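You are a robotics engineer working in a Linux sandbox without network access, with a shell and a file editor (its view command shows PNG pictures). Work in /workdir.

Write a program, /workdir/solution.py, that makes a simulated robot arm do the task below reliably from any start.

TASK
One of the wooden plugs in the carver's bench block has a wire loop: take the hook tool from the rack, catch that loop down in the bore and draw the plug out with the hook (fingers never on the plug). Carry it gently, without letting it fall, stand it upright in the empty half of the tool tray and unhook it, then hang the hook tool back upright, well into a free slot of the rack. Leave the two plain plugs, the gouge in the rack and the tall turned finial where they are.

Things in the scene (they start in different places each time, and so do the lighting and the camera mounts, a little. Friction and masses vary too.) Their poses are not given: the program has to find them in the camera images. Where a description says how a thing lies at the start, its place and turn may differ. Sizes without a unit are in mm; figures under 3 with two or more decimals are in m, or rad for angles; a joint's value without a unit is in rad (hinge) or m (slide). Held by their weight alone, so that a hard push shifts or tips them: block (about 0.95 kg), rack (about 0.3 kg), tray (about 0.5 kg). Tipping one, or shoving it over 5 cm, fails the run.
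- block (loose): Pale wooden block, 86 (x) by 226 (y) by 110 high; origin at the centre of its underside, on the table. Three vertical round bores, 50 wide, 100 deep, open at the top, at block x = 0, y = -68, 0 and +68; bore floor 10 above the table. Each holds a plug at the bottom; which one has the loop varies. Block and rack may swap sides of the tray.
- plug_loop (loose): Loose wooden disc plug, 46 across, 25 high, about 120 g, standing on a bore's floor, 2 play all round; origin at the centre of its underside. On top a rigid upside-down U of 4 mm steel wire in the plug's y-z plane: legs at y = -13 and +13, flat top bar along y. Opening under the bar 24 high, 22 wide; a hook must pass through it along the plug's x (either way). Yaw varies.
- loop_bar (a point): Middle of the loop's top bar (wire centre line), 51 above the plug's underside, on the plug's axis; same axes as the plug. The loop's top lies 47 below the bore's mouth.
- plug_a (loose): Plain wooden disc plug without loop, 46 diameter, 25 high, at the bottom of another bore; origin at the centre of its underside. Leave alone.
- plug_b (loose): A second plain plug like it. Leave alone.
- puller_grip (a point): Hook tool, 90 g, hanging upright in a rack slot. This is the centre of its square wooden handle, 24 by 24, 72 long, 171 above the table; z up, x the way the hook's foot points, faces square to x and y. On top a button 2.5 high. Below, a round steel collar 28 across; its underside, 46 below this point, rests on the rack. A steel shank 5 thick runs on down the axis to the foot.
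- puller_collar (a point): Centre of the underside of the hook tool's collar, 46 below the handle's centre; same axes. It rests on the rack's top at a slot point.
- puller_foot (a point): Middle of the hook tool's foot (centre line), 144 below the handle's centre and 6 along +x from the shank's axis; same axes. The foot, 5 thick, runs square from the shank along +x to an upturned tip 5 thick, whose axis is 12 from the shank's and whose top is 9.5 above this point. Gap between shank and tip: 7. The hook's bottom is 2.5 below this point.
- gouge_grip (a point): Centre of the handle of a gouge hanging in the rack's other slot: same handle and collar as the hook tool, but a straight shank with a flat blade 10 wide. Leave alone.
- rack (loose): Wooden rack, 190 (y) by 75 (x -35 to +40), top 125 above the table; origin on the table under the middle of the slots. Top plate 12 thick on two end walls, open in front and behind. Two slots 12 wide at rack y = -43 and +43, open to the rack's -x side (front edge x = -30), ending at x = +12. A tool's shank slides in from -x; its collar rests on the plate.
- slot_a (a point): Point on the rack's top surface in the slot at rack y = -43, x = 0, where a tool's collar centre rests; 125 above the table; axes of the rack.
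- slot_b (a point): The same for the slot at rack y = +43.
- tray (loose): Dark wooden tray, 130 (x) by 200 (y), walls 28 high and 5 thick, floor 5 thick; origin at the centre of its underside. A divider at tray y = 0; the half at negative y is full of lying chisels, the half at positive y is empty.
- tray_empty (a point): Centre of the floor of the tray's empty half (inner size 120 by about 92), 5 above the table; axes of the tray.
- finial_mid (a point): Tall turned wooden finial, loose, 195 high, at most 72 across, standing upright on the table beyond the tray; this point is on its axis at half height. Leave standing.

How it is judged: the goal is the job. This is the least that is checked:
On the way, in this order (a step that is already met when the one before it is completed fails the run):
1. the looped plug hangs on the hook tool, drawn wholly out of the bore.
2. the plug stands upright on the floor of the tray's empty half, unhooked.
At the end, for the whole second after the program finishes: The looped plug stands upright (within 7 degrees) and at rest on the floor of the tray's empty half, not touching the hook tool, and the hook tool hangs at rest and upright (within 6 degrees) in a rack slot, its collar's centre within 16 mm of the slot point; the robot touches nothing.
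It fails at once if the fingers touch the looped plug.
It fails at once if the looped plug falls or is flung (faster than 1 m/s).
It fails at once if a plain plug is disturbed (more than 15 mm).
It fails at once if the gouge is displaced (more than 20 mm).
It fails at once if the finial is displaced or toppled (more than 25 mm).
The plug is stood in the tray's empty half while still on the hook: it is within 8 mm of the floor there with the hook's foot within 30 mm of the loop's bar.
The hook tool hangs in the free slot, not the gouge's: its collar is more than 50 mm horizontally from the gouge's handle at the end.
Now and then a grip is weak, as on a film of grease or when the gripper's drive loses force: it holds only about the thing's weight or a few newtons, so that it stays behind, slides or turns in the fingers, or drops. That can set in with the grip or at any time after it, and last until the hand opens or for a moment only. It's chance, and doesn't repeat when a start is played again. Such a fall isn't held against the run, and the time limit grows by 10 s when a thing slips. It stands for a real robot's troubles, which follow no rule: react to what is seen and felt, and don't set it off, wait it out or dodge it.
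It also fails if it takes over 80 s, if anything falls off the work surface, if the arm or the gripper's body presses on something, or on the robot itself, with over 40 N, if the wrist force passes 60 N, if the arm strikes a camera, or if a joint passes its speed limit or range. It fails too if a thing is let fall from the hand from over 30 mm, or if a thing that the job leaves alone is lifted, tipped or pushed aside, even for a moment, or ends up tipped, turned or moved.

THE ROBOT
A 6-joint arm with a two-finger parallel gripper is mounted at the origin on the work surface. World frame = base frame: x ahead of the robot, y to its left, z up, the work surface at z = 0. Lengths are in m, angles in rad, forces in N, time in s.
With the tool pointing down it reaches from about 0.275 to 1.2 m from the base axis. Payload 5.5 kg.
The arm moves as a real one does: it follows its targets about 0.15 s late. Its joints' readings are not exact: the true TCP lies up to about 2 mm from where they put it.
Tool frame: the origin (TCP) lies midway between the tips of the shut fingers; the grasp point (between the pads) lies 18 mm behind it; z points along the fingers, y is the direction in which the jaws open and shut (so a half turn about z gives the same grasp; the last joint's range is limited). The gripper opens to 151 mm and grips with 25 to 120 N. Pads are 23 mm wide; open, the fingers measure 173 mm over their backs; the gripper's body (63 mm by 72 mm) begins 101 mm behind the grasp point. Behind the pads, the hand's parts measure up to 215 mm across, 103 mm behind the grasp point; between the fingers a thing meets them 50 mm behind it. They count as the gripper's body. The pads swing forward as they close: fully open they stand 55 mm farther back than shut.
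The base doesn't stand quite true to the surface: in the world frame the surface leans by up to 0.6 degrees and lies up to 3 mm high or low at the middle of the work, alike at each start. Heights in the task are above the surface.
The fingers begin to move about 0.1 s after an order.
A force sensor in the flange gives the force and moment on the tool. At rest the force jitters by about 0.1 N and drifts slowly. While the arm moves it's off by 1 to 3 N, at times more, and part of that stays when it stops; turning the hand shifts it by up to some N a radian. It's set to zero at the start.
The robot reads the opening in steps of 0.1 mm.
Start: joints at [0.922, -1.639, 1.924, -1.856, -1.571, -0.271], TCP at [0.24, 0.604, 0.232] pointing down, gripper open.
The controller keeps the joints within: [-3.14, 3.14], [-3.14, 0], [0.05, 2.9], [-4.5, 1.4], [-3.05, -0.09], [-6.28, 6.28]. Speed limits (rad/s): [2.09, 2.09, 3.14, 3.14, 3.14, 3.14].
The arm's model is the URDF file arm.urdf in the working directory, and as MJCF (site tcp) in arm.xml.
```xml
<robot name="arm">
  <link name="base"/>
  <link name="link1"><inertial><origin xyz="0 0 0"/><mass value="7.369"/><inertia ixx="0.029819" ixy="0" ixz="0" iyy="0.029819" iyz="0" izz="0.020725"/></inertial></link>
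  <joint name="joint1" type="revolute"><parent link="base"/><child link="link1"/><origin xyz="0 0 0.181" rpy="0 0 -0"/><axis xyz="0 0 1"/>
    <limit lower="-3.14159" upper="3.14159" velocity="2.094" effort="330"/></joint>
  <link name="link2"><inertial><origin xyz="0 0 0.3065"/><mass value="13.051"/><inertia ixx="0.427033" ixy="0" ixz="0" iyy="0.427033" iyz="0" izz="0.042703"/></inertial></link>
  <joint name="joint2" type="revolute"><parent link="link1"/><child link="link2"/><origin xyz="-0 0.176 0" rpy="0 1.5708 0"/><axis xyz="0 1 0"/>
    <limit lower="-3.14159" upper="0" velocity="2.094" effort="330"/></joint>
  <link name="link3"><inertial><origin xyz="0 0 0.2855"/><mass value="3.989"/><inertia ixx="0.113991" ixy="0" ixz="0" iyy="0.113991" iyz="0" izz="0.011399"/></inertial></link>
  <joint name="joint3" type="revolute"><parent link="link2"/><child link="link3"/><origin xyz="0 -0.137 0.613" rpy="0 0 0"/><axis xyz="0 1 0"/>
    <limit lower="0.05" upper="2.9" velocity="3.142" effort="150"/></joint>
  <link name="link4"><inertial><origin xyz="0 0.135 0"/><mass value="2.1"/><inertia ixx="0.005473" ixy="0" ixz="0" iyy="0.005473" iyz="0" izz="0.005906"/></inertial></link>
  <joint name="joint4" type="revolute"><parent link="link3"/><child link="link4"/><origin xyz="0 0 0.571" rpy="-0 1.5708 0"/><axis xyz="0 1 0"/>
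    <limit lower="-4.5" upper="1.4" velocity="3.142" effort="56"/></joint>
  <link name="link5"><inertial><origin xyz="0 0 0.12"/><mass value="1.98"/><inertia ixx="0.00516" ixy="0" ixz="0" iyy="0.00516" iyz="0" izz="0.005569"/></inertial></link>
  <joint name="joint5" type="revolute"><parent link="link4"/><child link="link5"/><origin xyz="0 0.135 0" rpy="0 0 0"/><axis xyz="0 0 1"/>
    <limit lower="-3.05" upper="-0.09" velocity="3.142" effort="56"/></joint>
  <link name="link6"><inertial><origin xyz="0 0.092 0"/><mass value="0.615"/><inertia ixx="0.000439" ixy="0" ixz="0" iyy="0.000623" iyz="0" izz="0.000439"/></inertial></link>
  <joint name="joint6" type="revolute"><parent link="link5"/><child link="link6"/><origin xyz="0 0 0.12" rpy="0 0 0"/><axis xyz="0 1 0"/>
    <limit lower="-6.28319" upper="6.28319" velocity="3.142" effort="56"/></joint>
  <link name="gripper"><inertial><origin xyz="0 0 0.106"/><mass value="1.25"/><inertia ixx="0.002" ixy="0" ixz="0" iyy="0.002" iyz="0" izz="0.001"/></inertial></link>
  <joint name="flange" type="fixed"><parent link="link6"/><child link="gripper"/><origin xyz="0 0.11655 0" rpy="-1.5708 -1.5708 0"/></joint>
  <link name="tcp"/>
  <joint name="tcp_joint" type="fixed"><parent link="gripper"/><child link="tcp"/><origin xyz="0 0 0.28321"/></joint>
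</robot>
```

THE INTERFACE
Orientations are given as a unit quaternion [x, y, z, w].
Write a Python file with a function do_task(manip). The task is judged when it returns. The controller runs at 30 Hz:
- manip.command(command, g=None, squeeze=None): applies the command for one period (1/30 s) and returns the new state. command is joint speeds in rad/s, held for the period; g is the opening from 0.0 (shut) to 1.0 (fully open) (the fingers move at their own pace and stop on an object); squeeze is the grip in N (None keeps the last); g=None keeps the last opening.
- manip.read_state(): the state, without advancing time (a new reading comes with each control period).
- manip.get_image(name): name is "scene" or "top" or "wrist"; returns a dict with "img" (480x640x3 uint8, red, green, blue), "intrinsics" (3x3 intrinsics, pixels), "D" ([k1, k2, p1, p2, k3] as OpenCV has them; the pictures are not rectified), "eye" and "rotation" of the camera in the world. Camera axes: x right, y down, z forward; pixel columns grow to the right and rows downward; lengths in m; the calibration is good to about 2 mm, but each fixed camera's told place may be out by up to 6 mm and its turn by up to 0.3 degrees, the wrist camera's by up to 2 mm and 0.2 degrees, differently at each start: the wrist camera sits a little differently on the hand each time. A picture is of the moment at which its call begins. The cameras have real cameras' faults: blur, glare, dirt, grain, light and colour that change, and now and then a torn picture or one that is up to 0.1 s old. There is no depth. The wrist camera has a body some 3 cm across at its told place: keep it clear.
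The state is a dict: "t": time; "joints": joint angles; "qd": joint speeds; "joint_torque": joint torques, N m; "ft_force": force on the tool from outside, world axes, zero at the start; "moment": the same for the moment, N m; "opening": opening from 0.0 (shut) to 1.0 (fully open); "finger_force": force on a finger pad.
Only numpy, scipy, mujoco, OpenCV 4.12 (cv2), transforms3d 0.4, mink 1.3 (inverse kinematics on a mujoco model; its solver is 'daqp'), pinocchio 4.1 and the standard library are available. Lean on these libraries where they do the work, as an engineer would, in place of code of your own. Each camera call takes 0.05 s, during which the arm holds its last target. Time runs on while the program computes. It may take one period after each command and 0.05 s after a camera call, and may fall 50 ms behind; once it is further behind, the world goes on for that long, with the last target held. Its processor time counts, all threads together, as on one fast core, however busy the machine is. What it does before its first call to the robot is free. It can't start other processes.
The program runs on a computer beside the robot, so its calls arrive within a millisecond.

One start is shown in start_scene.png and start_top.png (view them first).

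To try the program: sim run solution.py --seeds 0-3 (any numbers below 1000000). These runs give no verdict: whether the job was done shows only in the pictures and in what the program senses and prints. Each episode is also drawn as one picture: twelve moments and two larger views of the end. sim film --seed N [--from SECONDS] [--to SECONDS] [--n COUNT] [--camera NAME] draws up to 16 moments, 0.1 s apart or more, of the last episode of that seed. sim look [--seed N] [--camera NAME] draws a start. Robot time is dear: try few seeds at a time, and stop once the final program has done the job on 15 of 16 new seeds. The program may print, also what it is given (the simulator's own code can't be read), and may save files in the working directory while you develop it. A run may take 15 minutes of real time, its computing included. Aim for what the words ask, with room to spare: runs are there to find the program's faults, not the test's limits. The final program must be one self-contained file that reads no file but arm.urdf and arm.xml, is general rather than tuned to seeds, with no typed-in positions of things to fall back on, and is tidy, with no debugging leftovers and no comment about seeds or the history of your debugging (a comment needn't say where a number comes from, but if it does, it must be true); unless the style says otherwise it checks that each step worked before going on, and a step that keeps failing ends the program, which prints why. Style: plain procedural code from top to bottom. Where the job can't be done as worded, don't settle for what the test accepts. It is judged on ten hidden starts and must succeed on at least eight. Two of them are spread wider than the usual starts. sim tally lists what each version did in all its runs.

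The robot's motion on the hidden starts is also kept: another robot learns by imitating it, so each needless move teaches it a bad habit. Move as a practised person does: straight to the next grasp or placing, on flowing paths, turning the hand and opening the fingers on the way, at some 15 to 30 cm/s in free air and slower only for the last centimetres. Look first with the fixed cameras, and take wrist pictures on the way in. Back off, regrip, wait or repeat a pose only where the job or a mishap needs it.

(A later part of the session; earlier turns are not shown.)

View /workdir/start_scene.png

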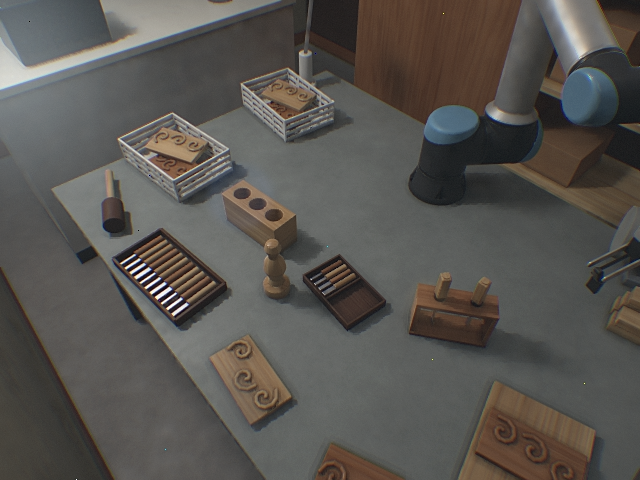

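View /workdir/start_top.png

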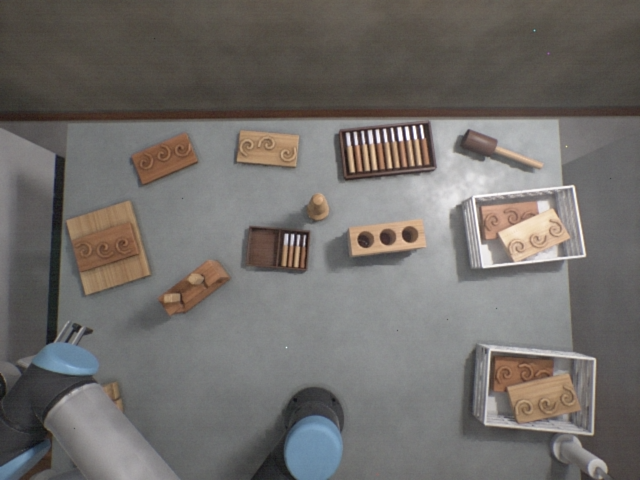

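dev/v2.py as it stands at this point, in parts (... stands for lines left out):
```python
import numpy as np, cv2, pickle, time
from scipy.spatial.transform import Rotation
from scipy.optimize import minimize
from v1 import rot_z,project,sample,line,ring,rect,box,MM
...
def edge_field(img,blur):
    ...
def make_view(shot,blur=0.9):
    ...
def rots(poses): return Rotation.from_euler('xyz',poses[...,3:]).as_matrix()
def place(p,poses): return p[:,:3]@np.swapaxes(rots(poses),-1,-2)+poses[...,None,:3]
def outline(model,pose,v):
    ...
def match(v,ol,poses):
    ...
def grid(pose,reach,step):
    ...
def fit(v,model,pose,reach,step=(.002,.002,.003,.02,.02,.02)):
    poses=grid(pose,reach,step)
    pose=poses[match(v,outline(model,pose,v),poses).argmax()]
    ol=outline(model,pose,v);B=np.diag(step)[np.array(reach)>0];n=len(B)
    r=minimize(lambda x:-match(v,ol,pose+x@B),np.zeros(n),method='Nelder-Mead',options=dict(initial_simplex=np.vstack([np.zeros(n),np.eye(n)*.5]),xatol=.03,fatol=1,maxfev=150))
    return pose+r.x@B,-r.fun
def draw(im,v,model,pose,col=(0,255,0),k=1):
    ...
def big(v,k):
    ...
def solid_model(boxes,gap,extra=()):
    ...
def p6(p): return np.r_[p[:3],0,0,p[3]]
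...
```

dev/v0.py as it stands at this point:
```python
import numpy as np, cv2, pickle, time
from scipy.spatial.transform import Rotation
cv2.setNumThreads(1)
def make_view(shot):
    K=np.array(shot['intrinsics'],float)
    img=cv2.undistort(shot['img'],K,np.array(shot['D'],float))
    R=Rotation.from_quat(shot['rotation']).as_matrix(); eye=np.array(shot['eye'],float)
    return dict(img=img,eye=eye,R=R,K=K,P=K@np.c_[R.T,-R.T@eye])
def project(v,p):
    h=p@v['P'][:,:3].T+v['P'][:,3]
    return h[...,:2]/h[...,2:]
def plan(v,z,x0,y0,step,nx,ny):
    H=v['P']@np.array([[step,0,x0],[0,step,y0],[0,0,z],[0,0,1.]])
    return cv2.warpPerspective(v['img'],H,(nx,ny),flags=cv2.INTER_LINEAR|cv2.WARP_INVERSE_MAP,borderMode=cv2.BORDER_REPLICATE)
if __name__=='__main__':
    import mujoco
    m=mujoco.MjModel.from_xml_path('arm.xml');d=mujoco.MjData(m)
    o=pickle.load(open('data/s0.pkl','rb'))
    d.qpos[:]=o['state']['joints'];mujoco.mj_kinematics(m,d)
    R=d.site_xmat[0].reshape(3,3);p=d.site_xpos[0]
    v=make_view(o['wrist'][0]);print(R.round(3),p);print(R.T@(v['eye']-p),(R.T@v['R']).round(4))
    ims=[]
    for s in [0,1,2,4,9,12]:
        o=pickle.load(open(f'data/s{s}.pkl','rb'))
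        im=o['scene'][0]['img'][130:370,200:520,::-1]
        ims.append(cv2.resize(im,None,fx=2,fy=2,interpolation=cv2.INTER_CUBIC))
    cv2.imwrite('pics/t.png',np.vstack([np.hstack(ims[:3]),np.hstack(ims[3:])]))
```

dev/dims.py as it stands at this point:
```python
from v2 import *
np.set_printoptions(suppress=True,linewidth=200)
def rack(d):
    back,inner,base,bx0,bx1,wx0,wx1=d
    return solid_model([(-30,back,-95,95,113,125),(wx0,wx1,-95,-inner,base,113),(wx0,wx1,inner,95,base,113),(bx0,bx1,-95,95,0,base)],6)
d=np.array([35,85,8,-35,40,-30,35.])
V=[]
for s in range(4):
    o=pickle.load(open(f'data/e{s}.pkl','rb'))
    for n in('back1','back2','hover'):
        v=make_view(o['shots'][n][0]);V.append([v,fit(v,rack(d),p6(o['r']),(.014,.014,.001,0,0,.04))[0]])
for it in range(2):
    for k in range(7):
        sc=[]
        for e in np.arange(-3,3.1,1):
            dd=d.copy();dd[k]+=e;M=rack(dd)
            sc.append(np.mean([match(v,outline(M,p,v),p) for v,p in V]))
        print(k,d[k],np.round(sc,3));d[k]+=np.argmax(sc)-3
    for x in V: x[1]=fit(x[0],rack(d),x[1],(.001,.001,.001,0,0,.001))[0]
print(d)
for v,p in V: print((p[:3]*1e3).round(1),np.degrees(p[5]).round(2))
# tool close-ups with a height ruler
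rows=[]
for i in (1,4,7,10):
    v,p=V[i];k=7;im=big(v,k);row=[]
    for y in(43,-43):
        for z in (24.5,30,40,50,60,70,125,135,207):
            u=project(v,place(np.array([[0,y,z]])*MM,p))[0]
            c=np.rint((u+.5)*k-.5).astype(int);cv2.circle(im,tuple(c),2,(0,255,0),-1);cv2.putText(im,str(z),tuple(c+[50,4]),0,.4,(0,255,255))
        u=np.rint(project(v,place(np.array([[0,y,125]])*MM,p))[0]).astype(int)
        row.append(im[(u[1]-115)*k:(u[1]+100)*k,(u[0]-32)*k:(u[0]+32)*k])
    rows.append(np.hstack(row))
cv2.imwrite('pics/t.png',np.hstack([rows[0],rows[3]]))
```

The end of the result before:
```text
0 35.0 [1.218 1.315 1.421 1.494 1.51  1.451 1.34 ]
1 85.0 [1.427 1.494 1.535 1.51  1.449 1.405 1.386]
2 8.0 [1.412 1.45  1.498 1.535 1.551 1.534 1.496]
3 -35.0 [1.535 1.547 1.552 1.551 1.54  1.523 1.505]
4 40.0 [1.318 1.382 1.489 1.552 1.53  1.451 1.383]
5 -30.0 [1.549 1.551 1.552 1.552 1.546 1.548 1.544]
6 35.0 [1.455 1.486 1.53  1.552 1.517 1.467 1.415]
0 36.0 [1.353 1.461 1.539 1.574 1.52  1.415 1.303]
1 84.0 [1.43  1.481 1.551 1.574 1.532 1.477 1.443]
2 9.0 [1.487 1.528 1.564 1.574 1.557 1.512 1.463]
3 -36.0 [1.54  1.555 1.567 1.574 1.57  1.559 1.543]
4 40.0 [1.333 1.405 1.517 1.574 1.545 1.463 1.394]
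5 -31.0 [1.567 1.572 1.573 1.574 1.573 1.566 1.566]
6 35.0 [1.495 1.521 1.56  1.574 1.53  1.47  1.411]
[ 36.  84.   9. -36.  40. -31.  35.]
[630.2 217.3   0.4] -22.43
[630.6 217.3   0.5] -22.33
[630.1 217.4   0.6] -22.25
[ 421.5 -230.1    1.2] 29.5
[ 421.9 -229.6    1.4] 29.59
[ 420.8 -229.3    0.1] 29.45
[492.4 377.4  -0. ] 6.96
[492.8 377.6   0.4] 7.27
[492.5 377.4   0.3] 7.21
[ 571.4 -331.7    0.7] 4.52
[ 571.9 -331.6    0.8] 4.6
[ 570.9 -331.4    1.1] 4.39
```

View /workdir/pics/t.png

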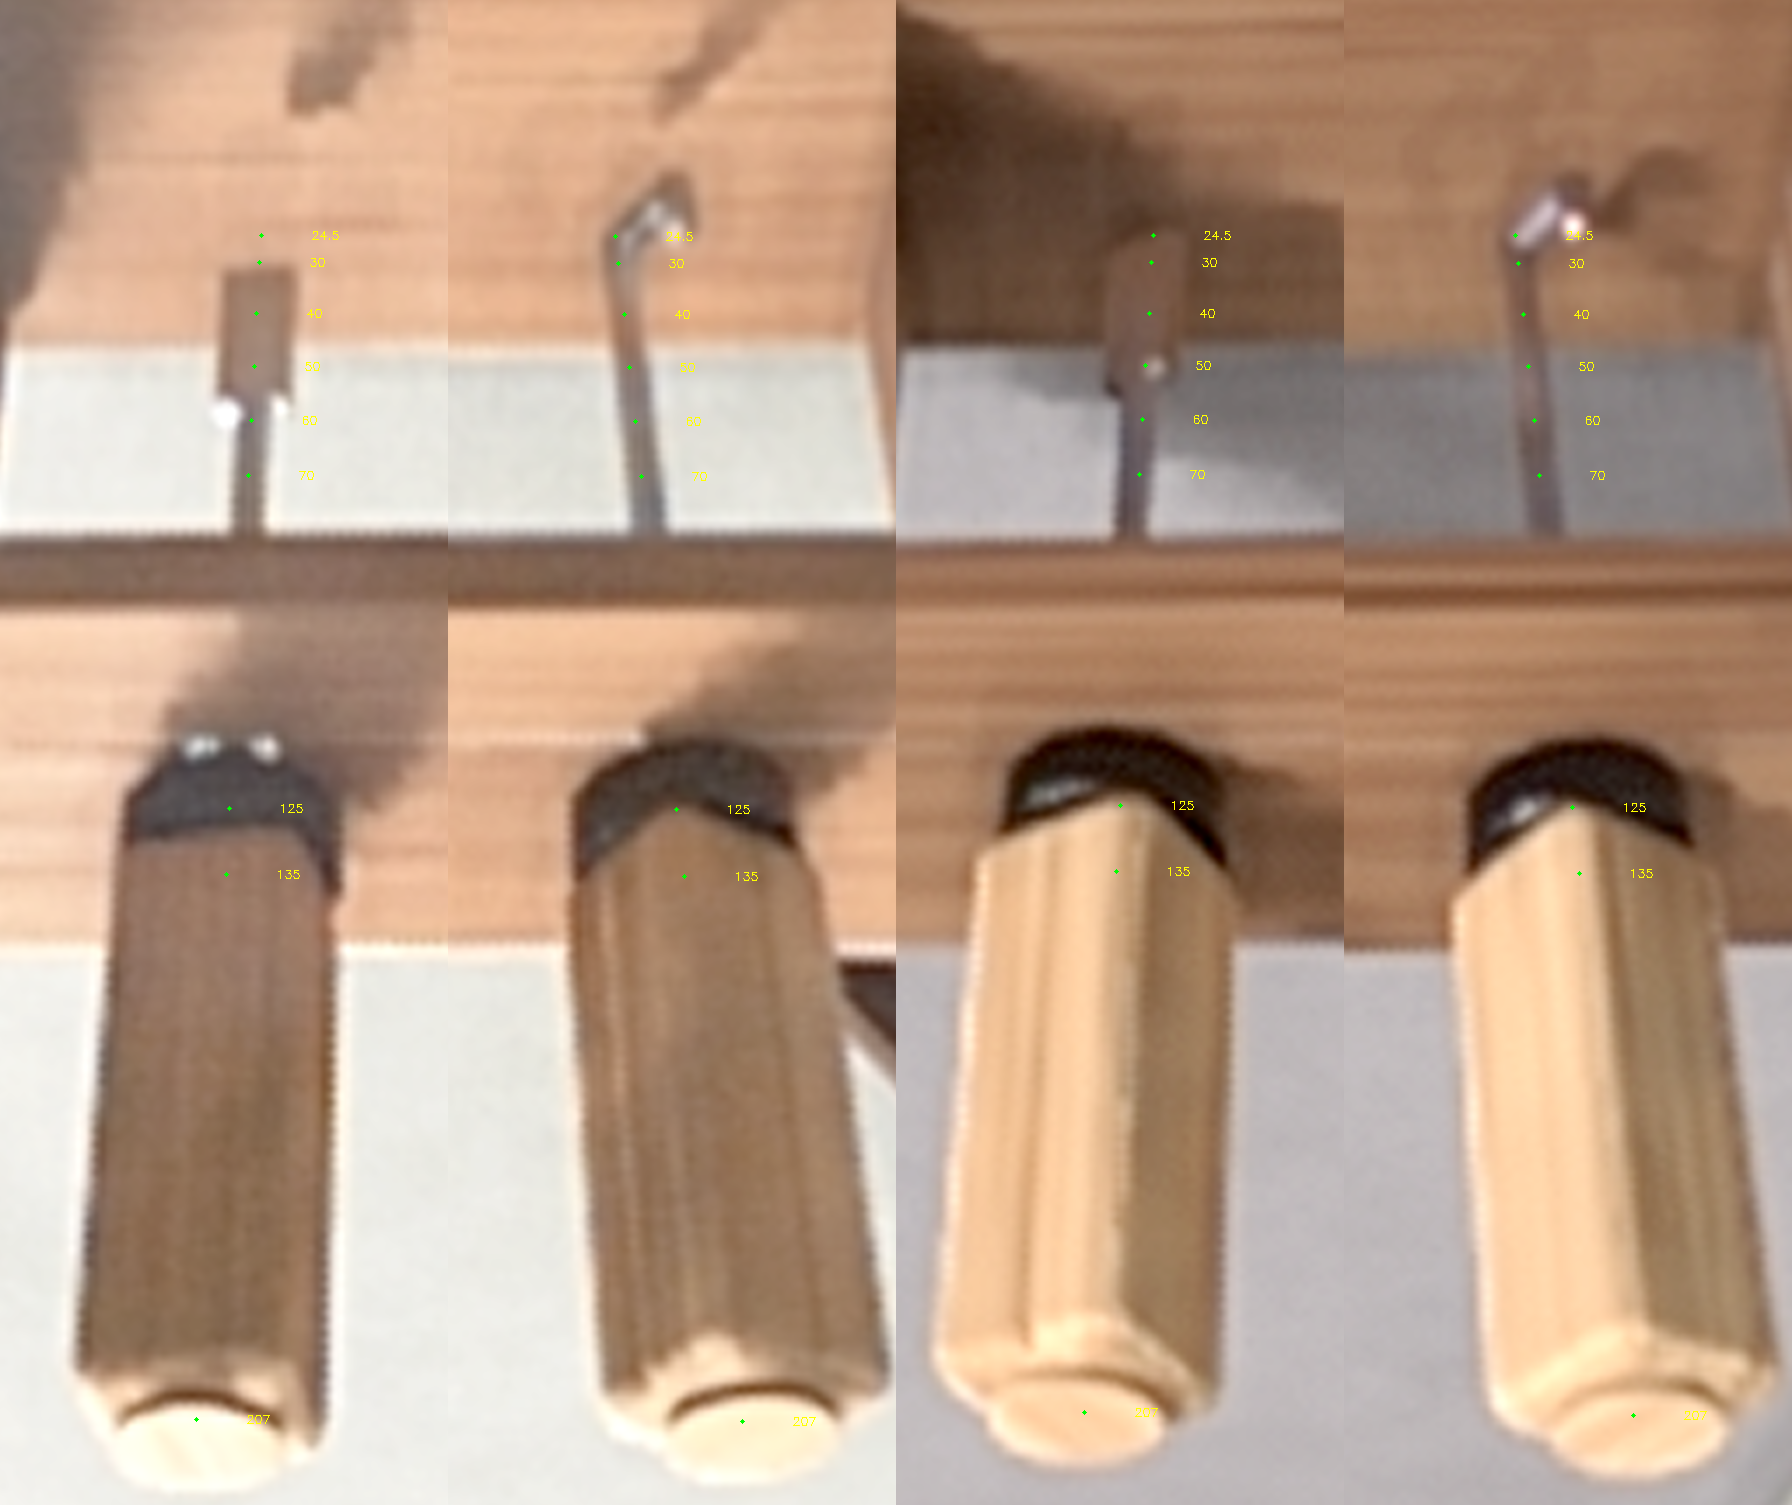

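```bash
cd /workdir; cat > dev/p_vision.py <<'E'
"""Draw the looped plug out of the bench block with the hook tool and stand it in the tray.

Things are found by matching the edges of their known shapes to the pictures: first in the two
fixed cameras, then, exactly, in the wrist camera. The hook is measured in the same wrist pictures
as the loop and the slot, so the errors of the camera's mount and of the joint readings cancel.

A pose is [x, y, z, roll, pitch, yaw] in m and rad. Shapes are drawn in mm. The hand's frame lies
at the TCP, with z up along the hand, x towards the wrist camera and y along the jaws' travel.
"""
import os

import cv2
import mink
import mujoco
import numpy as np
from scipy.optimize import minimize
from scipy.spatial.transform import Rotation

cv2.setNumThreads(1)
MM = 1e-3
UP = np.array([0.0, 0.0, 1.0])


class JobFailed(Exception):
    """A step kept failing; the message says why."""


# ---------------------------------------------------------------- poses

def make_pose(position, yaw=0.0, pitch=0.0):
    return np.r_[position, 0.0, pitch, yaw]


def rotation(pose):
    return Rotation.from_euler('xyz', pose[..., 3:]).as_matrix()


def place(pose, points):
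    """Points given in mm in a thing's frame, in m in the frame that its pose is given in."""
    return np.asarray(points) * MM @ rotation(pose).T + pose[:3]


def heading(yaw):
    return np.array([np.cos(yaw), np.sin(yaw), 0.0])


def nearest_turn(yaw, reference, period=2 * np.pi):
    return yaw - period * np.round((yaw - reference) / period)


# ---------------------------------------------------------------- shapes
# An edge sample is a row [point, direction]. A shape has fixed 'edges', and 'rods', upright
# 'prisms' and 'balls' whose outlines depend on the view; its 'solids' hide what lies behind them.

def line(start, end, gap):
    start, span = np.array(start, float), np.subtract(end, start)
    length = np.linalg.norm(span)
    count = max(1, round(length / gap))
    along = (np.arange(count)[:, None] + 0.5) / count
    return np.c_[start + along * span, np.tile(span / length, (count, 1))]


def rectangle(x0, x1, y0, y1, z, gap=6):
    corners = [(x0, y0, z), (x1, y0, z), (x1, y1, z), (x0, y1, z)]
    return np.vstack([line(corners[i - 1], corners[i], gap) for i in range(4)])


def section(half_x, half_y, radius, gap=2):
    """A rounded rectangle round the z axis, anticlockwise."""
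    angle = np.radians(np.arange(2.5, 365, 5))
    x = radius * np.cos(angle) + (half_x - radius) * np.sign(np.cos(angle))
    y = radius * np.sin(angle) + (half_y - radius) * np.sign(np.sin(angle))
    run = np.r_[0, np.cumsum(np.hypot(np.diff(x), np.diff(y)))]
    even = np.linspace(0, run[-1], round(run[-1] / gap), endpoint=False)
    points = np.c_[np.interp(even, run, x), np.interp(even, run, y), 0 * even]
    tangent = np.roll(points, -1, 0) - np.roll(points, 1, 0)
    return np.c_[points, tangent / np.linalg.norm(tangent, axis=1)[:, None]]


def circle(centre, radius, gap=2):
    return section(radius, radius, radius, gap) + np.r_[centre, 0, 0, 0]


def boxes(solids, extra_edges):
    edges = list(extra_edges)
    for x0, x1, y0, y1, z0, z1 in solids:
        edges += [rectangle(x0, x1, y0, y1, z) for z in (z0, z1)]
        edges += [line((x, y, z0), (x, y, z1), 6) for x in (x0, x1) for y in (y0, y1)]
    return {'edges': np.vstack(edges), 'solids': solids}


BORES = (-68, 0, 68)
BORE_RADIUS, BORE_FLOOR, BLOCK_TOP = 25, 10, 110
SLOTS = (-43, 43)
RACK_TOP = 125
TRAY_TOP = 28
TRAY_EMPTY = (0, 48.5, 5)
BAR = 51                        # the loop's bar above the plug's underside
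FOOT = (6, 0, -98)              # a tool's frame lies at the centre of its collar's underside
GRIP = (0, 0, 46)

BLOCK = boxes([(-43, 43, -113, 113, 0, BLOCK_TOP)],
              [circle((0, y, BLOCK_TOP), BORE_RADIUS, 4) for y in BORES])
RACK = boxes([(-30, 35, -95, 95, 113, RACK_TOP), (-30, 35, -95, -84.5, 8, 113),
              (-30, 35, 84.5, 95, 8, 113), (-35, 40, -95, 95, 0, 8)],
             [line((-30, y + side, RACK_TOP), (-15, y + side, RACK_TOP), 6)
              for y in SLOTS for side in (-6, 6)])
TRAY = boxes([(-65, 65, -100, 100, 0, TRAY_TOP)], [line((-60, 0, TRAY_TOP), (60, 0, TRAY_TOP), 6)])
FINIAL = {'balls': [(17, 36), (92, 30), (173, 22)]}
HANDLE = {'prisms': [(section(12, 12, 3), 10, 80.5), (section(14, 14, 14), 0, 10),
                     (section(10, 10, 10), 82, 84.5)],
          'solids': [(-10.8, 10.8, -10.8, 10.8, 9, 82)]}
HOOK = {'rods': [(line((0, 0, -50), (0, 0, -98), 2), 2.5), (line((1, 0, -98), (13, 0, -98), 1), 2.5),
                 (line((12, 0, -98), (12, 0, -90), 1), 2.5)]}
BLADE = {'rods': [(line((0, 0, -50), (0, 0, -70), 2), 2.5)], 'prisms': [(section(1, 5, 0.9), -96, -70)]}
LOOP = {'rods': [(line((0, -13, BAR), (0, 13, BAR), 1), 2)]
        + [(line((0, y, BAR), (0, y, 35), 2), 2) for y in (-13, 13)]}


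# ---------------------------------------------------------------- pictures

def edge_field(image, blur):
    """Per pixel, the edge's strength times the cosine and sine of twice its normal's angle."""
    smooth = cv2.GaussianBlur(np.sqrt(image.astype(np.float32) + 4), (0, 0), blur)
    light_and_hue = cv2.transform(smooth, np.float32([[0.33, 0.34, 0.33], [0.8, 0, -0.8]]))
    gx, gy = cv2.Sobel(light_and_hue, -1, 1, 0), cv2.Sobel(light_and_hue, -1, 0, 1)
    xx, yy, xy = (cv2.transform(term, np.float32([[1, 1]])) for term in (gx * gx, gy * gy, gx * gy))
    grain = max(8 * np.median((xx + yy)[::4, ::4]), 1.0)
    scale = 1 / (xx + yy + grain)
    return cv2.merge([(xx - yy) * scale, 2 * xy * scale]), np.sqrt(np.sqrt(1 / (scale * grain)))


def make_view(shots):
    """One undistorted view from one picture, or from the median of three taken at rest."""
    shot, image = shots[-1], shots[-1]['img']
    if len(shots) == 3:
        first, second = shots[0]['img'], shots[1]['img']
        image = np.maximum(np.minimum(first, second), np.minimum(np.maximum(first, second), image))
    lens = np.array(shot['intrinsics'], float)
    image = cv2.undistort(image, lens, np.array(shot['D'], float))
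    field, gain = edge_field(image, 0.9)
    return {'image': image, 'field': field * gain[..., None], 'flat_field': field, 'lens': lens,
            'eye': np.array(shot['eye'], float), 'axes': Rotation.from_quat(shot['rotation']).as_matrix()}


def camera_matrix(view):
    return view['lens'] @ np.c_[view['axes'].T, -view['axes'].T @ view['eye']]


def project(view, points):
    rays = (points - view['eye']) @ view['axes'] @ view['lens'].T
    return rays[..., :2] / rays[..., 2:]


def outline(view, shape, pose):
    """The shape's edge samples seen in the view, and the weights that pick their edge direction."""
    eye = (view['eye'] - pose[:3]) @ rotation(pose) / MM
    parts = [shape.get('edges', np.zeros((0, 6)))]
    for axis, radius in shape.get('rods', ()):
        side = np.cross(axis[:, 3:], eye - axis[:, :3])
        side *= radius / np.linalg.norm(side, axis=1)[:, None]
        parts += [axis + np.c_[sign * side, 0 * side] for sign in (-1, 1)]
    for rim, z0, z1 in shape.get('prisms', ()):
        sight = eye - rim[:, :3]
        facing = np.cross(sight, rim[:, 3:])[:, 2] > 0
        bearing = np.cross(sight, eye)[:, 2] / (sight[:, :2] @ eye[:2])
        parts += [rim + np.r_[0, 0, z1, 0, 0, 0], rim[facing] + np.r_[0, 0, z0, 0, 0, 0]]
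        parts += [line((x, y, z0), (x, y, z1), 3) for x, y in rim[[bearing.argmin(), bearing.argmax()], :2]]
    for z, radius in shape.get('balls', ()):
        square_on = Rotation.align_vectors([eye - z * UP], [UP])[0]
        rim = circle((0, 0, 0), radius, 8)
        parts.append(np.c_[square_on.apply(rim[:, :3]) + z * UP, square_on.apply(rim[:, 3:])])
    edges = np.vstack(parts)
    for solid in shape.get('solids', ()):
        walls = np.reshape(solid, (3, 2)).T + [[0.3], [-0.3]]
        hits = (walls[:, None] - edges[:, :3]) / (eye - edges[:, :3])
        enter, leave = hits.min(0).max(1), hits.max(0).min(1)
        edges = edges[(enter >= leave) | (leave <= 0)]
    points = edges[:, :3]
    run = project(view, place(pose, points + edges[:, 3:])) - project(view, place(pose, points))
    angle, length = 2 * np.arctan2(run[:, 1], run[:, 0]), np.linalg.norm(run, axis=1)
    weights = -np.c_[np.cos(angle), np.sin(angle)] * (length / length.sum())[:, None]
    return np.c_[points * MM, np.ones(len(points))].T.astype(np.float32), weights.astype(np.float32)


def match(view, seen, poses, field='field'):
    """For each pose, the mean strength of the picture's edges along the outline."""
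    points, weights = seen
    poses = np.atleast_2d(poses)
    camera = camera_matrix(view)
    maps = camera[:, :3] @ np.concatenate([rotation(poses), poses[:, :3, None]], 2)
    maps[:, :, 3] += camera[:, 3]
    scores = []
    for first in range(0, len(maps), 64):
        rays = maps[first:first + 64].astype(np.float32) @ points
        values = cv2.remap(view[field], rays[:, 0] / rays[:, 2], rays[:, 1] / rays[:, 2], cv2.INTER_LINEAR)
        scores.append(values.reshape(len(rays), -1) @ weights.ravel())
    return np.concatenate(scores)


def grid(pose, reach, step):
    axes = [np.arange(-round(r / s), round(r / s) + 1) * s for r, s in zip(reach, step)]
    return pose + np.stack(np.meshgrid(*axes, indexing='ij'), -1).reshape(-1, 6)


def best_of(view, shape, poses):
    """The best of some poses that are turned alike, and its score."""
    scores = match(view, outline(view, shape, poses.mean(0)), poses)
    return poses[scores.argmax()], scores.max()


def fit(view, shape, pose, reach, step):
    """Search a grid round the pose, then polish those coordinates whose reach is not zero."""
    pose, _ = best_of(view, shape, grid(pose, reach, step))
    seen = outline(view, shape, pose)
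    free = np.diag(step)[np.array(reach) > 0]
    simplex = np.vstack([np.zeros(len(free)), np.eye(len(free)) / 2])
    result = minimize(lambda x: -match(view, seen, pose + x @ free)[0], simplex[0], method='Nelder-Mead',
                      options={'initial_simplex': simplex, 'xatol': 0.04, 'fatol': 1.0, 'maxfev': 120})
    pose = pose + result.x @ free
    return pose, match(view, seen, pose, 'flat_field')[0]


# ---------------------------------------------------------------- the fixed cameras

CELL = 0.004
PLAN_CORNER, PLAN_SIZE, PLAN_BORDER = np.array([0.12, -0.72]), (230, 360), 32


def top_face_candidates(views, shape, height, taken):
    """Poses at which the shape's top face best fits both views, each laid flat at that height."""
    edges = shape['edges'][shape['edges'][:, 2] == height][::2]
    yaws = np.radians(np.arange(-90, 90, 5))
    width, depth = np.subtract(PLAN_SIZE, 2 * PLAN_BORDER)
    to_world = np.array([[CELL, 0, PLAN_CORNER[0]], [0, CELL, PLAN_CORNER[1]], [0, 0, height * MM], [0, 0, 1]])
    total = np.zeros((len(yaws), depth, width), np.float32)
    for view in views:
        plan = cv2.warpPerspective(view['image'], camera_matrix(view) @ to_world, PLAN_SIZE,
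                                   flags=cv2.INTER_LINEAR | cv2.WARP_INVERSE_MAP, borderMode=cv2.BORDER_REPLICATE)
        field = edge_field(plan, 0.8)[0]
        along = [cv2.transform(field, -np.float32([[np.cos(2 * a), np.sin(2 * a)]])) for a in yaws]
        for layer, yaw in zip(total, yaws):
            cells = np.rint(place(make_pose([0, 0, 0], yaw), edges[:, :3]) / CELL).astype(int) + PLAN_BORDER
            ways = np.rint((np.arctan2(edges[:, 4], edges[:, 3]) + yaw - yaws[0]) / (yaws[1] - yaws[0]))
            votes = np.zeros_like(layer)
            for (i, j, _), way in zip(cells, ways.astype(int) % len(yaws)):
                votes += along[way][j:j + depth, i:i + width]
            layer += cv2.dilate(votes, np.ones((3, 3)))
    best = total.max(0)
    places = PLAN_CORNER + (np.dstack(np.meshgrid(np.arange(width), np.arange(depth))) + PLAN_BORDER) * CELL
    for other in taken:
        best[np.linalg.norm(places - other[:2], axis=2) < 0.09] = 0
    candidates = []
    for _ in range(4):
        j, i = np.unravel_index(best.argmax(), best.shape)
        candidates.append(make_pose([*places[j, i], 0], yaws[total[:, j, i].argmax()]))
        best[np.linalg.norm(places - places[j, i], axis=2) < 0.02] = 0
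    return candidates


def locate(views, shape, height, taken):
    """The best candidate when the whole shape is matched, letting each camera be a little out."""
    results = []
    for pose in top_face_candidates(views, shape, height, taken):
        poses = grid(pose, (0.012, 0.012, 0, 0, 0, 0.04), (0.003, 0.003, 1, 1, 1, 0.04))
        scores = [match(view, outline(view, shape, pose), poses, 'flat_field') for view in views]
        results.append((np.mean([poses[s.argmax()] for s in scores], 0), np.mean([s.max() for s in scores])))
    return max(results, key=lambda result: result[1])


def locate_finial(views, tray, taken):
    centre = make_pose(tray[:3] + [0.22, 0, 0])
    poses = grid(centre, (0.2, 0.32, 0, 0, 0, 0), (CELL, CELL, 1, 1, 1, 1))
    rows = len(np.unique(poses[:, 0]))
    scores = sum(cv2.dilate(match(view, outline(view, FINIAL, centre), poses, 'flat_field').reshape(rows, -1),
                            np.ones((3, 3))) for view in views).ravel() / len(views)
    for other in taken:
        scores[np.linalg.norm(poses[:, :2] - other[:2], axis=1) < 0.07] = 0
    return poses[scores.argmax()], scores.max()


def turn_to_empty_half(view, tray):
    """Of the tray's two turns, the one that has the plainer half at positive y."""
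    floor = np.array([(x, y, 12) for x in range(-40, 41, 4) for y in range(22, 76, 3)])
    turns = [tray, tray + make_pose([0, 0, 0], np.pi)]
    pixels = [project(view, place(turn, floor)).astype(np.float32)[None] for turn in turns]
    spread = [cv2.remap(view['image'], where, None, cv2.INTER_LINEAR)[0].std(0).sum() for where in pixels]
    return turns[np.argmin(spread)]


# ---------------------------------------------------------------- the wrist camera

def refine(view, shape, pose, reach):
    """The exact pose of the block, rack or tray, known beforehand to within the reach."""
    return fit(view, shape, pose, (reach, reach, MM, 0, 0, 4 * reach), (0.002, 0.002, 0.003, 1, 1, 0.03))


def find_handle(view, rack, slot):
    """The pose of the tool that hangs in the slot, up to a quarter turn."""
    tries = [best_of(view, HANDLE, grid(make_pose(place(rack, (0, slot, RACK_TOP)), rack[5] + turn),
                                        (0.006, 0.006, 0, 0, 0, 0), (0.001, 0.001, 1, 1, 1, 1)))
             for turn in np.radians(np.arange(-45, 45, 7.5))]
    pose = max(tries, key=lambda result: result[1])[0]
    return fit(view, HANDLE, pose, (1e-4, 1e-4, 0, 1e-3, 1e-3, 1e-3), (0.001, 0.001, 1, 0.01, 0.01, 0.06))


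def working_end(view, handle, shape):
    """The quarter turn of the handle at which a hook or a blade fits best below it, and the score."""
    results = []
    for quarter in range(4):
        pose = make_pose(handle[:3], handle[5] + quarter * np.pi / 2)
        poses = grid(pose, (0.004, 0.004, 0, 0, 0, 0), (0.0005, 0.0005, 1, 1, 1, 1))
        results.append((pose[5], match(view, outline(view, shape, pose), poses, 'flat_field').max()))
    return max(results, key=lambda result: result[1])


def find_loop(view, block, bore):
    """The pose of a looped plug in this bore, up to a half turn, and the score."""
    centre = place(block, (0, bore, BORE_FLOOR))
    tries = [best_of(view, LOOP, grid(make_pose(centre, yaw), (0.002, 0.002, 0, 0, 0, 0), (0.001, 0.001, 1, 1, 1, 1)))
             for yaw in np.radians(np.arange(0, 180, 10))]
    pose = max(tries, key=lambda result: result[1])[0]
    return fit(view, LOOP, pose, (1e-4, 1e-4, 0, 0, 0, 1e-3), (0.001, 0.001, 1, 1, 1, 0.1))
E
cat > dev/util.py <<'E'
import numpy as np,cv2,pickle,time
np.set_printoptions(suppress=True,linewidth=200,precision=3)
def big(v,k):
    im=v['image'][:,:,::-1].astype(float);im=np.clip(im/np.percentile(im[80:300,200:450],99),0,1)**.75*255
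    return cv2.resize(im.astype(np.uint8),None,fx=k,fy=k,interpolation=cv2.INTER_CUBIC)
def draw(S,im,v,shape,pose,k=1,col=(0,255,0)):
    for u in S.project(v,S.place(pose,S.outline(v,shape,pose)[0][:3].T*1000)): cv2.circle(im,tuple(np.rint((u+.5)*k-.5).astype(int)),0 if k<3 else 1,col,-1)
def fmt(p): return '[%6.1f %6.1f %6.1f | %5.1f %5.1f %6.1f]'%(*(p[:3]*1e3),*np.degrees(p[3:]))
def p6(p): return np.r_[p[:3],0,0,p[3]]
def tile(ims,n):
    ims=list(ims)
    while len(ims)%n: ims.append(ims[0]*0)
    return np.vstack([np.hstack(ims[i:i+n]) for i in range(0,len(ims),n)])
E
cat > dev/t1.py <<'E'
from util import *
import p_vision as S
ims=[]
for s in range(16):
    o=pickle.load(open(f'data/s{s}.pkl','rb'));t=time.process_time()
    views=[S.make_view(o[c][:1]) for c in('top','scene')]
    b,sb=S.locate(views,S.BLOCK,110,[]);tr,st=S.locate(views,S.TRAY,28,[b]);r,sr=S.locate(views,S.RACK,125,[b,tr]);t1=time.process_time()
    f,sf=S.locate_finial(views,tr,[b,tr,r]);tr=S.turn_to_empty_half(views[0],tr);t2=time.process_time()
    f2,sf2=S.locate_finial(views,tr,[b,tr,r,f])
    print(s,'%.2f %.2f %.2f fin %.2f/%.2f'%(sb,st,sr,sf,sf2),fmt(r),fmt(tr),f[:2],'%.2f %.2f'%(t1-t,t2-t1))
    v=views[1];im=big(v,2)
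    for sh,p in((S.FINIAL,f),(S.RACK,r)):draw(S,im,v,sh,p,2)
    u=S.project(v,f[:3]+[0,0,.1]).astype(int)*2;ims.append(im[u[1]-110:u[1]+110,u[0]-110:u[0]+110])
cv2.imwrite('pics/t.png',tile(ims,6));ims=[]
for s in range(4):
    o=pickle.load(open(f'data/e{s}.pkl','rb'))
    for n in('back1','back2','hover'):
        t=time.process_time();v=S.make_view([o['shots'][n][0]]);r,sc=S.refine(v,S.RACK,p6(o['r']),.016);im=big(v,3);t1=time.process_time()
        print(s,n,fmt(r),round(sc,2),round(t1-t,3))
        for y in S.SLOTS:
            t=time.process_time();h,sh=S.find_handle(v,r,y);a=S.working_end(v,h,S.HOOK);b=S.working_end(v,h,S.BLADE)
            rel=np.r_[(h[:3]-r[:3])@S.rotation(r),h[3:5],h[5]-r[5]]
            print('    ',fmt(rel),'%.2f hook %.0f %.2f blade %.2f  t %.3f'%(sh,np.degrees(a[0]-r[5]),a[1],b[1],time.process_time()-t))
            draw(S,im,v,S.HANDLE,h,3)
        if n=='back2':ims.append(im[60*3:330*3,230*3:430*3])
    v=S.make_view([o['shots']['block'][0]]);b,sc=S.refine(v,S.BLOCK,p6(o['b']),.016);t=time.process_time()
    for y in S.BORES:
        p,sl=S.find_loop(v,b,y);print('  loop',y,fmt(np.r_[(p[:3]-b[:3])@S.rotation(b),p[3:]]),round(sl,2))
    print(sc,time.process_time()-t)
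cv2.imwrite('pics/t2.png',tile(ims,2))
E
python3 dev/t1.py
```

View /workdir/pics/t.png

View /workdir/pics/t2.png

```text
0 0.74 0.71 0.60 fin 0.44/0.21 [ 629.0  219.0    0.0 |   0.0   0.0  -22.7] [ 444.0  100.0    0.0 |   0.0   0.0   12.7] [ 0.648 -0.004] 2.09 0.10
1 0.88 0.82 0.71 fin 0.60/0.35 [ 426.5 -221.0    0.0 |   0.0   0.0   30.0] [ 469.0   15.5    0.0 |   0.0   0.0   -5.0] [ 0.721 -0.04 ] 1.33 0.10
2 0.80 0.81 0.70 fin 0.53/0.36 [ 496.0  384.0    0.0 |   0.0   0.0    7.7] [ 460.5   12.0    0.0 |   0.0   0.0   -2.7] [0.689 0.032] 0.76 0.10
3 0.88 0.81 0.64 fin 0.62/0.26 [ 575.0 -332.0    0.0 |   0.0   0.0    3.9] [ 534.5   86.5    0.0 |   0.0   0.0   -2.7] [0.658 0.039] 0.68 0.10
4 0.89 0.79 0.70 fin 0.51/0.23 [ 480.0  231.0    0.0 |   0.0   0.0    2.3] [ 577.5  -15.5    0.0 |   0.0   0.0   -2.7] [0.718 0.037] 0.89 0.10
5 0.80 0.78 0.61 fin 0.46/0.22 [ 566.5 -341.5    0.0 |   0.0   0.0   13.9] [ 513.5    4.0    0.0 |   0.0   0.0   -2.3] [0.698 0.08 ] 0.59 0.09
6 0.84 0.72 0.66 fin 0.50/0.39 [ 624.0  184.5    0.0 |   0.0   0.0  -30.0] [ 417.5   94.5    0.0 |   0.0   0.0  -17.3] [0.677 0.055] 0.75 0.09
7 0.85 0.83 0.69 fin 0.56/0.28 [ 405.5 -262.0    0.0 |   0.0   0.0  -15.0] [ 571.0  -37.5    0.0 |   0.0   0.0   -8.9] [0.715 0.003] 0.66 0.13
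8 0.84 0.87 0.70 fin 0.49/0.27 [ 458.5  319.0    0.0 |   0.0   0.0   13.9] [ 551.0  -53.0    0.0 |   0.0   0.0  -12.3] [0.727 0.059] 1.08 0.09
9 0.79 0.75 0.57 fin 0.40/0.30 [ 445.5 -380.0    0.0 |   0.0   0.0  -17.7] [ 560.5  -64.0    0.0 |   0.0   0.0  -17.7] [0.72 0.02] 0.60 0.09
10 0.88 0.84 0.73 fin 0.53/0.24 [ 475.0  219.0    0.0 |   0.0   0.0   -5.0] [ 528.0  -17.5    0.0 |   0.0   0.0    2.3] [0.74  0.062] 0.61 0.10
11 0.75 0.74 0.68 fin 0.37/0.30 [ 570.5  319.0    0.0 |   0.0   0.0  -30.0] [ 406.5  113.5    0.0 |   0.0   0.0    6.1] [ 0.655 -0.078] 0.64 0.10
12 0.88 0.82 0.67 fin 0.51/0.25 [ 521.0 -302.5    0.0 |   0.0   0.0    7.7] [ 564.0   15.0    0.0 |   0.0   0.0  -12.7] [ 0.704 -0.013] 0.62 0.09
13 0.88 0.81 0.65 fin 0.51/0.31 [ 579.0 -295.5    0.0 |   0.0   0.0  -20.0] [ 536.5   53.0    0.0 |   0.0   0.0  -15.0] [0.684 0.049] 0.67 0.09
14 0.78 0.70 0.64 fin 0.44/0.34 [ 585.5 -172.0    0.0 |   0.0   0.0   42.7] [ 438.5   53.0    0.0 |   0.0   0.0    5.0] [ 0.691 -0.047] 0.75 0.09
15 0.91 0.86 0.71 fin 0.52/0.24 [ 472.0  266.0    0.0 |   0.0   0.0  -25.0] [ 604.0   57.0    0.0 |   0.0   0.0    2.3] [ 0.76  -0.023] 0.66 0.09
0 back1 [ 629.7  217.6   -0.7 |   0.0   0.0  -22.4] 0.71 0.055
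     [  -1.1  -43.8  125.0 |  -0.1   0.6  -21.2] 0.63 hook 159 0.50 blade 0.51  t 0.056
     [  -4.2   43.4  125.0 |   0.5  -0.1    8.0] 0.63 hook 278 0.25 blade 0.42  t 0.055
0 back2 [ 630.1  217.5   -0.3 |   0.0   0.0  -22.5] 0.7 0.057
     [  -0.9  -43.9  125.0 |  -0.1   0.5  -17.0] 0.66 hook -17 0.61 blade 0.63  t 0.058
     [  -5.0   43.3  125.0 |   0.3   0.7    7.3] 0.67 hook 187 0.42 blade 0.65  t 0.060
0 hover [ 630.3  217.3   -0.0 |   0.0   0.0  -22.1] 0.74 0.056
     [   0.6  -42.9  125.0 |   0.1  -0.4  -31.3] 0.57 hook 149 0.23 blade 0.20  t 0.059
     [  -2.7   43.4  125.0 |  -0.1   0.1    7.7] 0.64 hook 98 0.36 blade 0.23  t 0.054
  loop -68 [  -0.2  -68.2   10.0 |   0.0   0.0   41.4] 0.64
  loop 0 [   0.5    0.8   10.0 |   0.0   0.0   65.1] 0.37
  loop 68 [  -1.2   67.7   10.0 |   0.0   0.0    2.4] 0.28
0.86364627 0.0734325069999997
1 back1 [ 421.6 -230.4    0.8 |   0.0   0.0   29.6] 0.73 0.055
     [  -3.7  -43.8  125.0 |   1.0   1.3   28.8] 0.64 hook 209 0.21 blade 0.46  t 0.056
     [  -3.9   43.9  125.0 |   1.0   0.9   13.1] 0.59 hook 13 0.45 blade 0.39  t 0.054
1 back2 [ 421.6 -230.1    0.7 |   0.0   0.0   29.5] 0.72 0.054
     [  -3.6  -43.7  125.0 |   1.1   0.8   28.9] 0.58 hook 209 0.33 blade 0.63  t 0.058
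     [  -4.6   43.8  125.0 |   0.9   0.7   14.1] 0.61 hook 14 0.65 blade 0.64  t 0.058
1 hover [ 421.2 -229.0    0.4 |   0.0   0.0   29.3] 0.73 0.055
     [  -1.1  -45.2  125.0 |  -0.2   0.7   33.8] 0.55 hook 124 0.09 blade 0.12  t 0.057
     [  -2.0   43.7  125.0 |   0.4   0.4   14.3] 0.47 hook 104 0.32 blade 0.22  t 0.053
  loop -68 [   0.2  -67.0   10.0 |   0.0   0.0   21.4] 0.16
  loop 0 [  -1.5   -2.6   10.0 |   0.0   0.0   -2.0] 0.21
  loop 68 [   0.3   67.9   10.0 |   0.0   0.0  117.4] 0.73
0.9159248 0.06365455799999964
2 back1 [ 491.9  377.4   -0.7 |   0.0   0.0    7.0] 0.76 0.058
     [  -1.8  -44.0  125.0 |  -1.3   2.0  -10.9] 0.73 hook 259 0.27 blade 0.29  t 0.059
     [  -3.3   43.9  125.0 |  -0.6   1.8  -11.6] 0.76 hook 168 0.60 blade 0.37  t 0.096
2 back2 [ 491.5  377.4   -0.9 |   0.0   0.0    7.0] 0.77 0.098
     [  -3.4  -44.0  125.0 |  -0.7   1.8  -10.4] 0.72 hook 170 0.23 blade 0.47  t 0.101
     [  -4.4   44.1  125.0 |  -0.6   1.8  -13.4] 0.72 hook -13 0.66 blade 0.64  t 0.099
2 hover [ 492.3  377.3   -0.7 |   0.0   0.0    7.2] 0.71 0.081
     [   1.5  -43.1  125.0 |  -0.7   0.6   -7.4] 0.66 hook 263 0.14 blade 0.02  t 0.057
     [   1.0   43.9  125.0 |  -0.3   0.3   -8.7] 0.57 hook 81 0.24 blade 0.18  t 0.053
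  loop -68 [  -1.2  -68.4   10.0 |   0.0   0.0   38.0] 0.1
  loop 0 [   0.6    4.5   10.0 |   0.0   0.0    1.3] 0.12
  loop 68 [  -0.5   67.6   10.0 |   0.0   0.0   91.6] 0.69
0.86933583 0.05752741599999922
3 back1 [ 570.3 -331.7   -0.9 |   0.0   0.0    4.5] 0.75 0.515
     [  -3.0  -44.1  125.0 |  -1.8   1.3  -35.0] 0.66 hook -35 0.36 blade 0.29  t 0.079
     [  -0.2   44.0  125.0 |   0.8   1.4   26.6] 0.66 hook 207 0.26 blade 0.33  t 0.075
3 back2 [ 571.1 -331.6   -0.1 |   0.0   0.0    4.6] 0.74 0.07
     [  -3.3  -44.0  125.0 |  -1.3   1.2  -34.7] 0.67 hook -35 0.47 blade 0.41  t 0.077
     [  -0.9   44.6  125.0 |   1.1   1.0   26.1] 0.67 hook 296 0.32 blade 0.49  t 0.082
3 hover [ 571.2 -331.2    0.0 |   0.0   0.0    4.4] 0.72 0.073
     [   0.6  -44.1  125.0 |  -1.6   0.5  -34.3] 0.59 hook 146 0.23 blade 0.15  t 0.083
     [   2.9   42.8  125.0 |  -0.4   1.2   25.4] 0.56 hook 205 0.45 blade 0.21  t 0.081
  loop -68 [  -3.0  -68.9   10.0 |   0.0   0.0    5.1] 0.23
  loop 0 [  -2.1   -0.7   10.0 |   0.0   0.0  151.6] 0.18
  loop 68 [  -1.3   67.3   10.0 |   0.0   0.0   87.0] 0.72
0.8866512 0.08076982400000077
```

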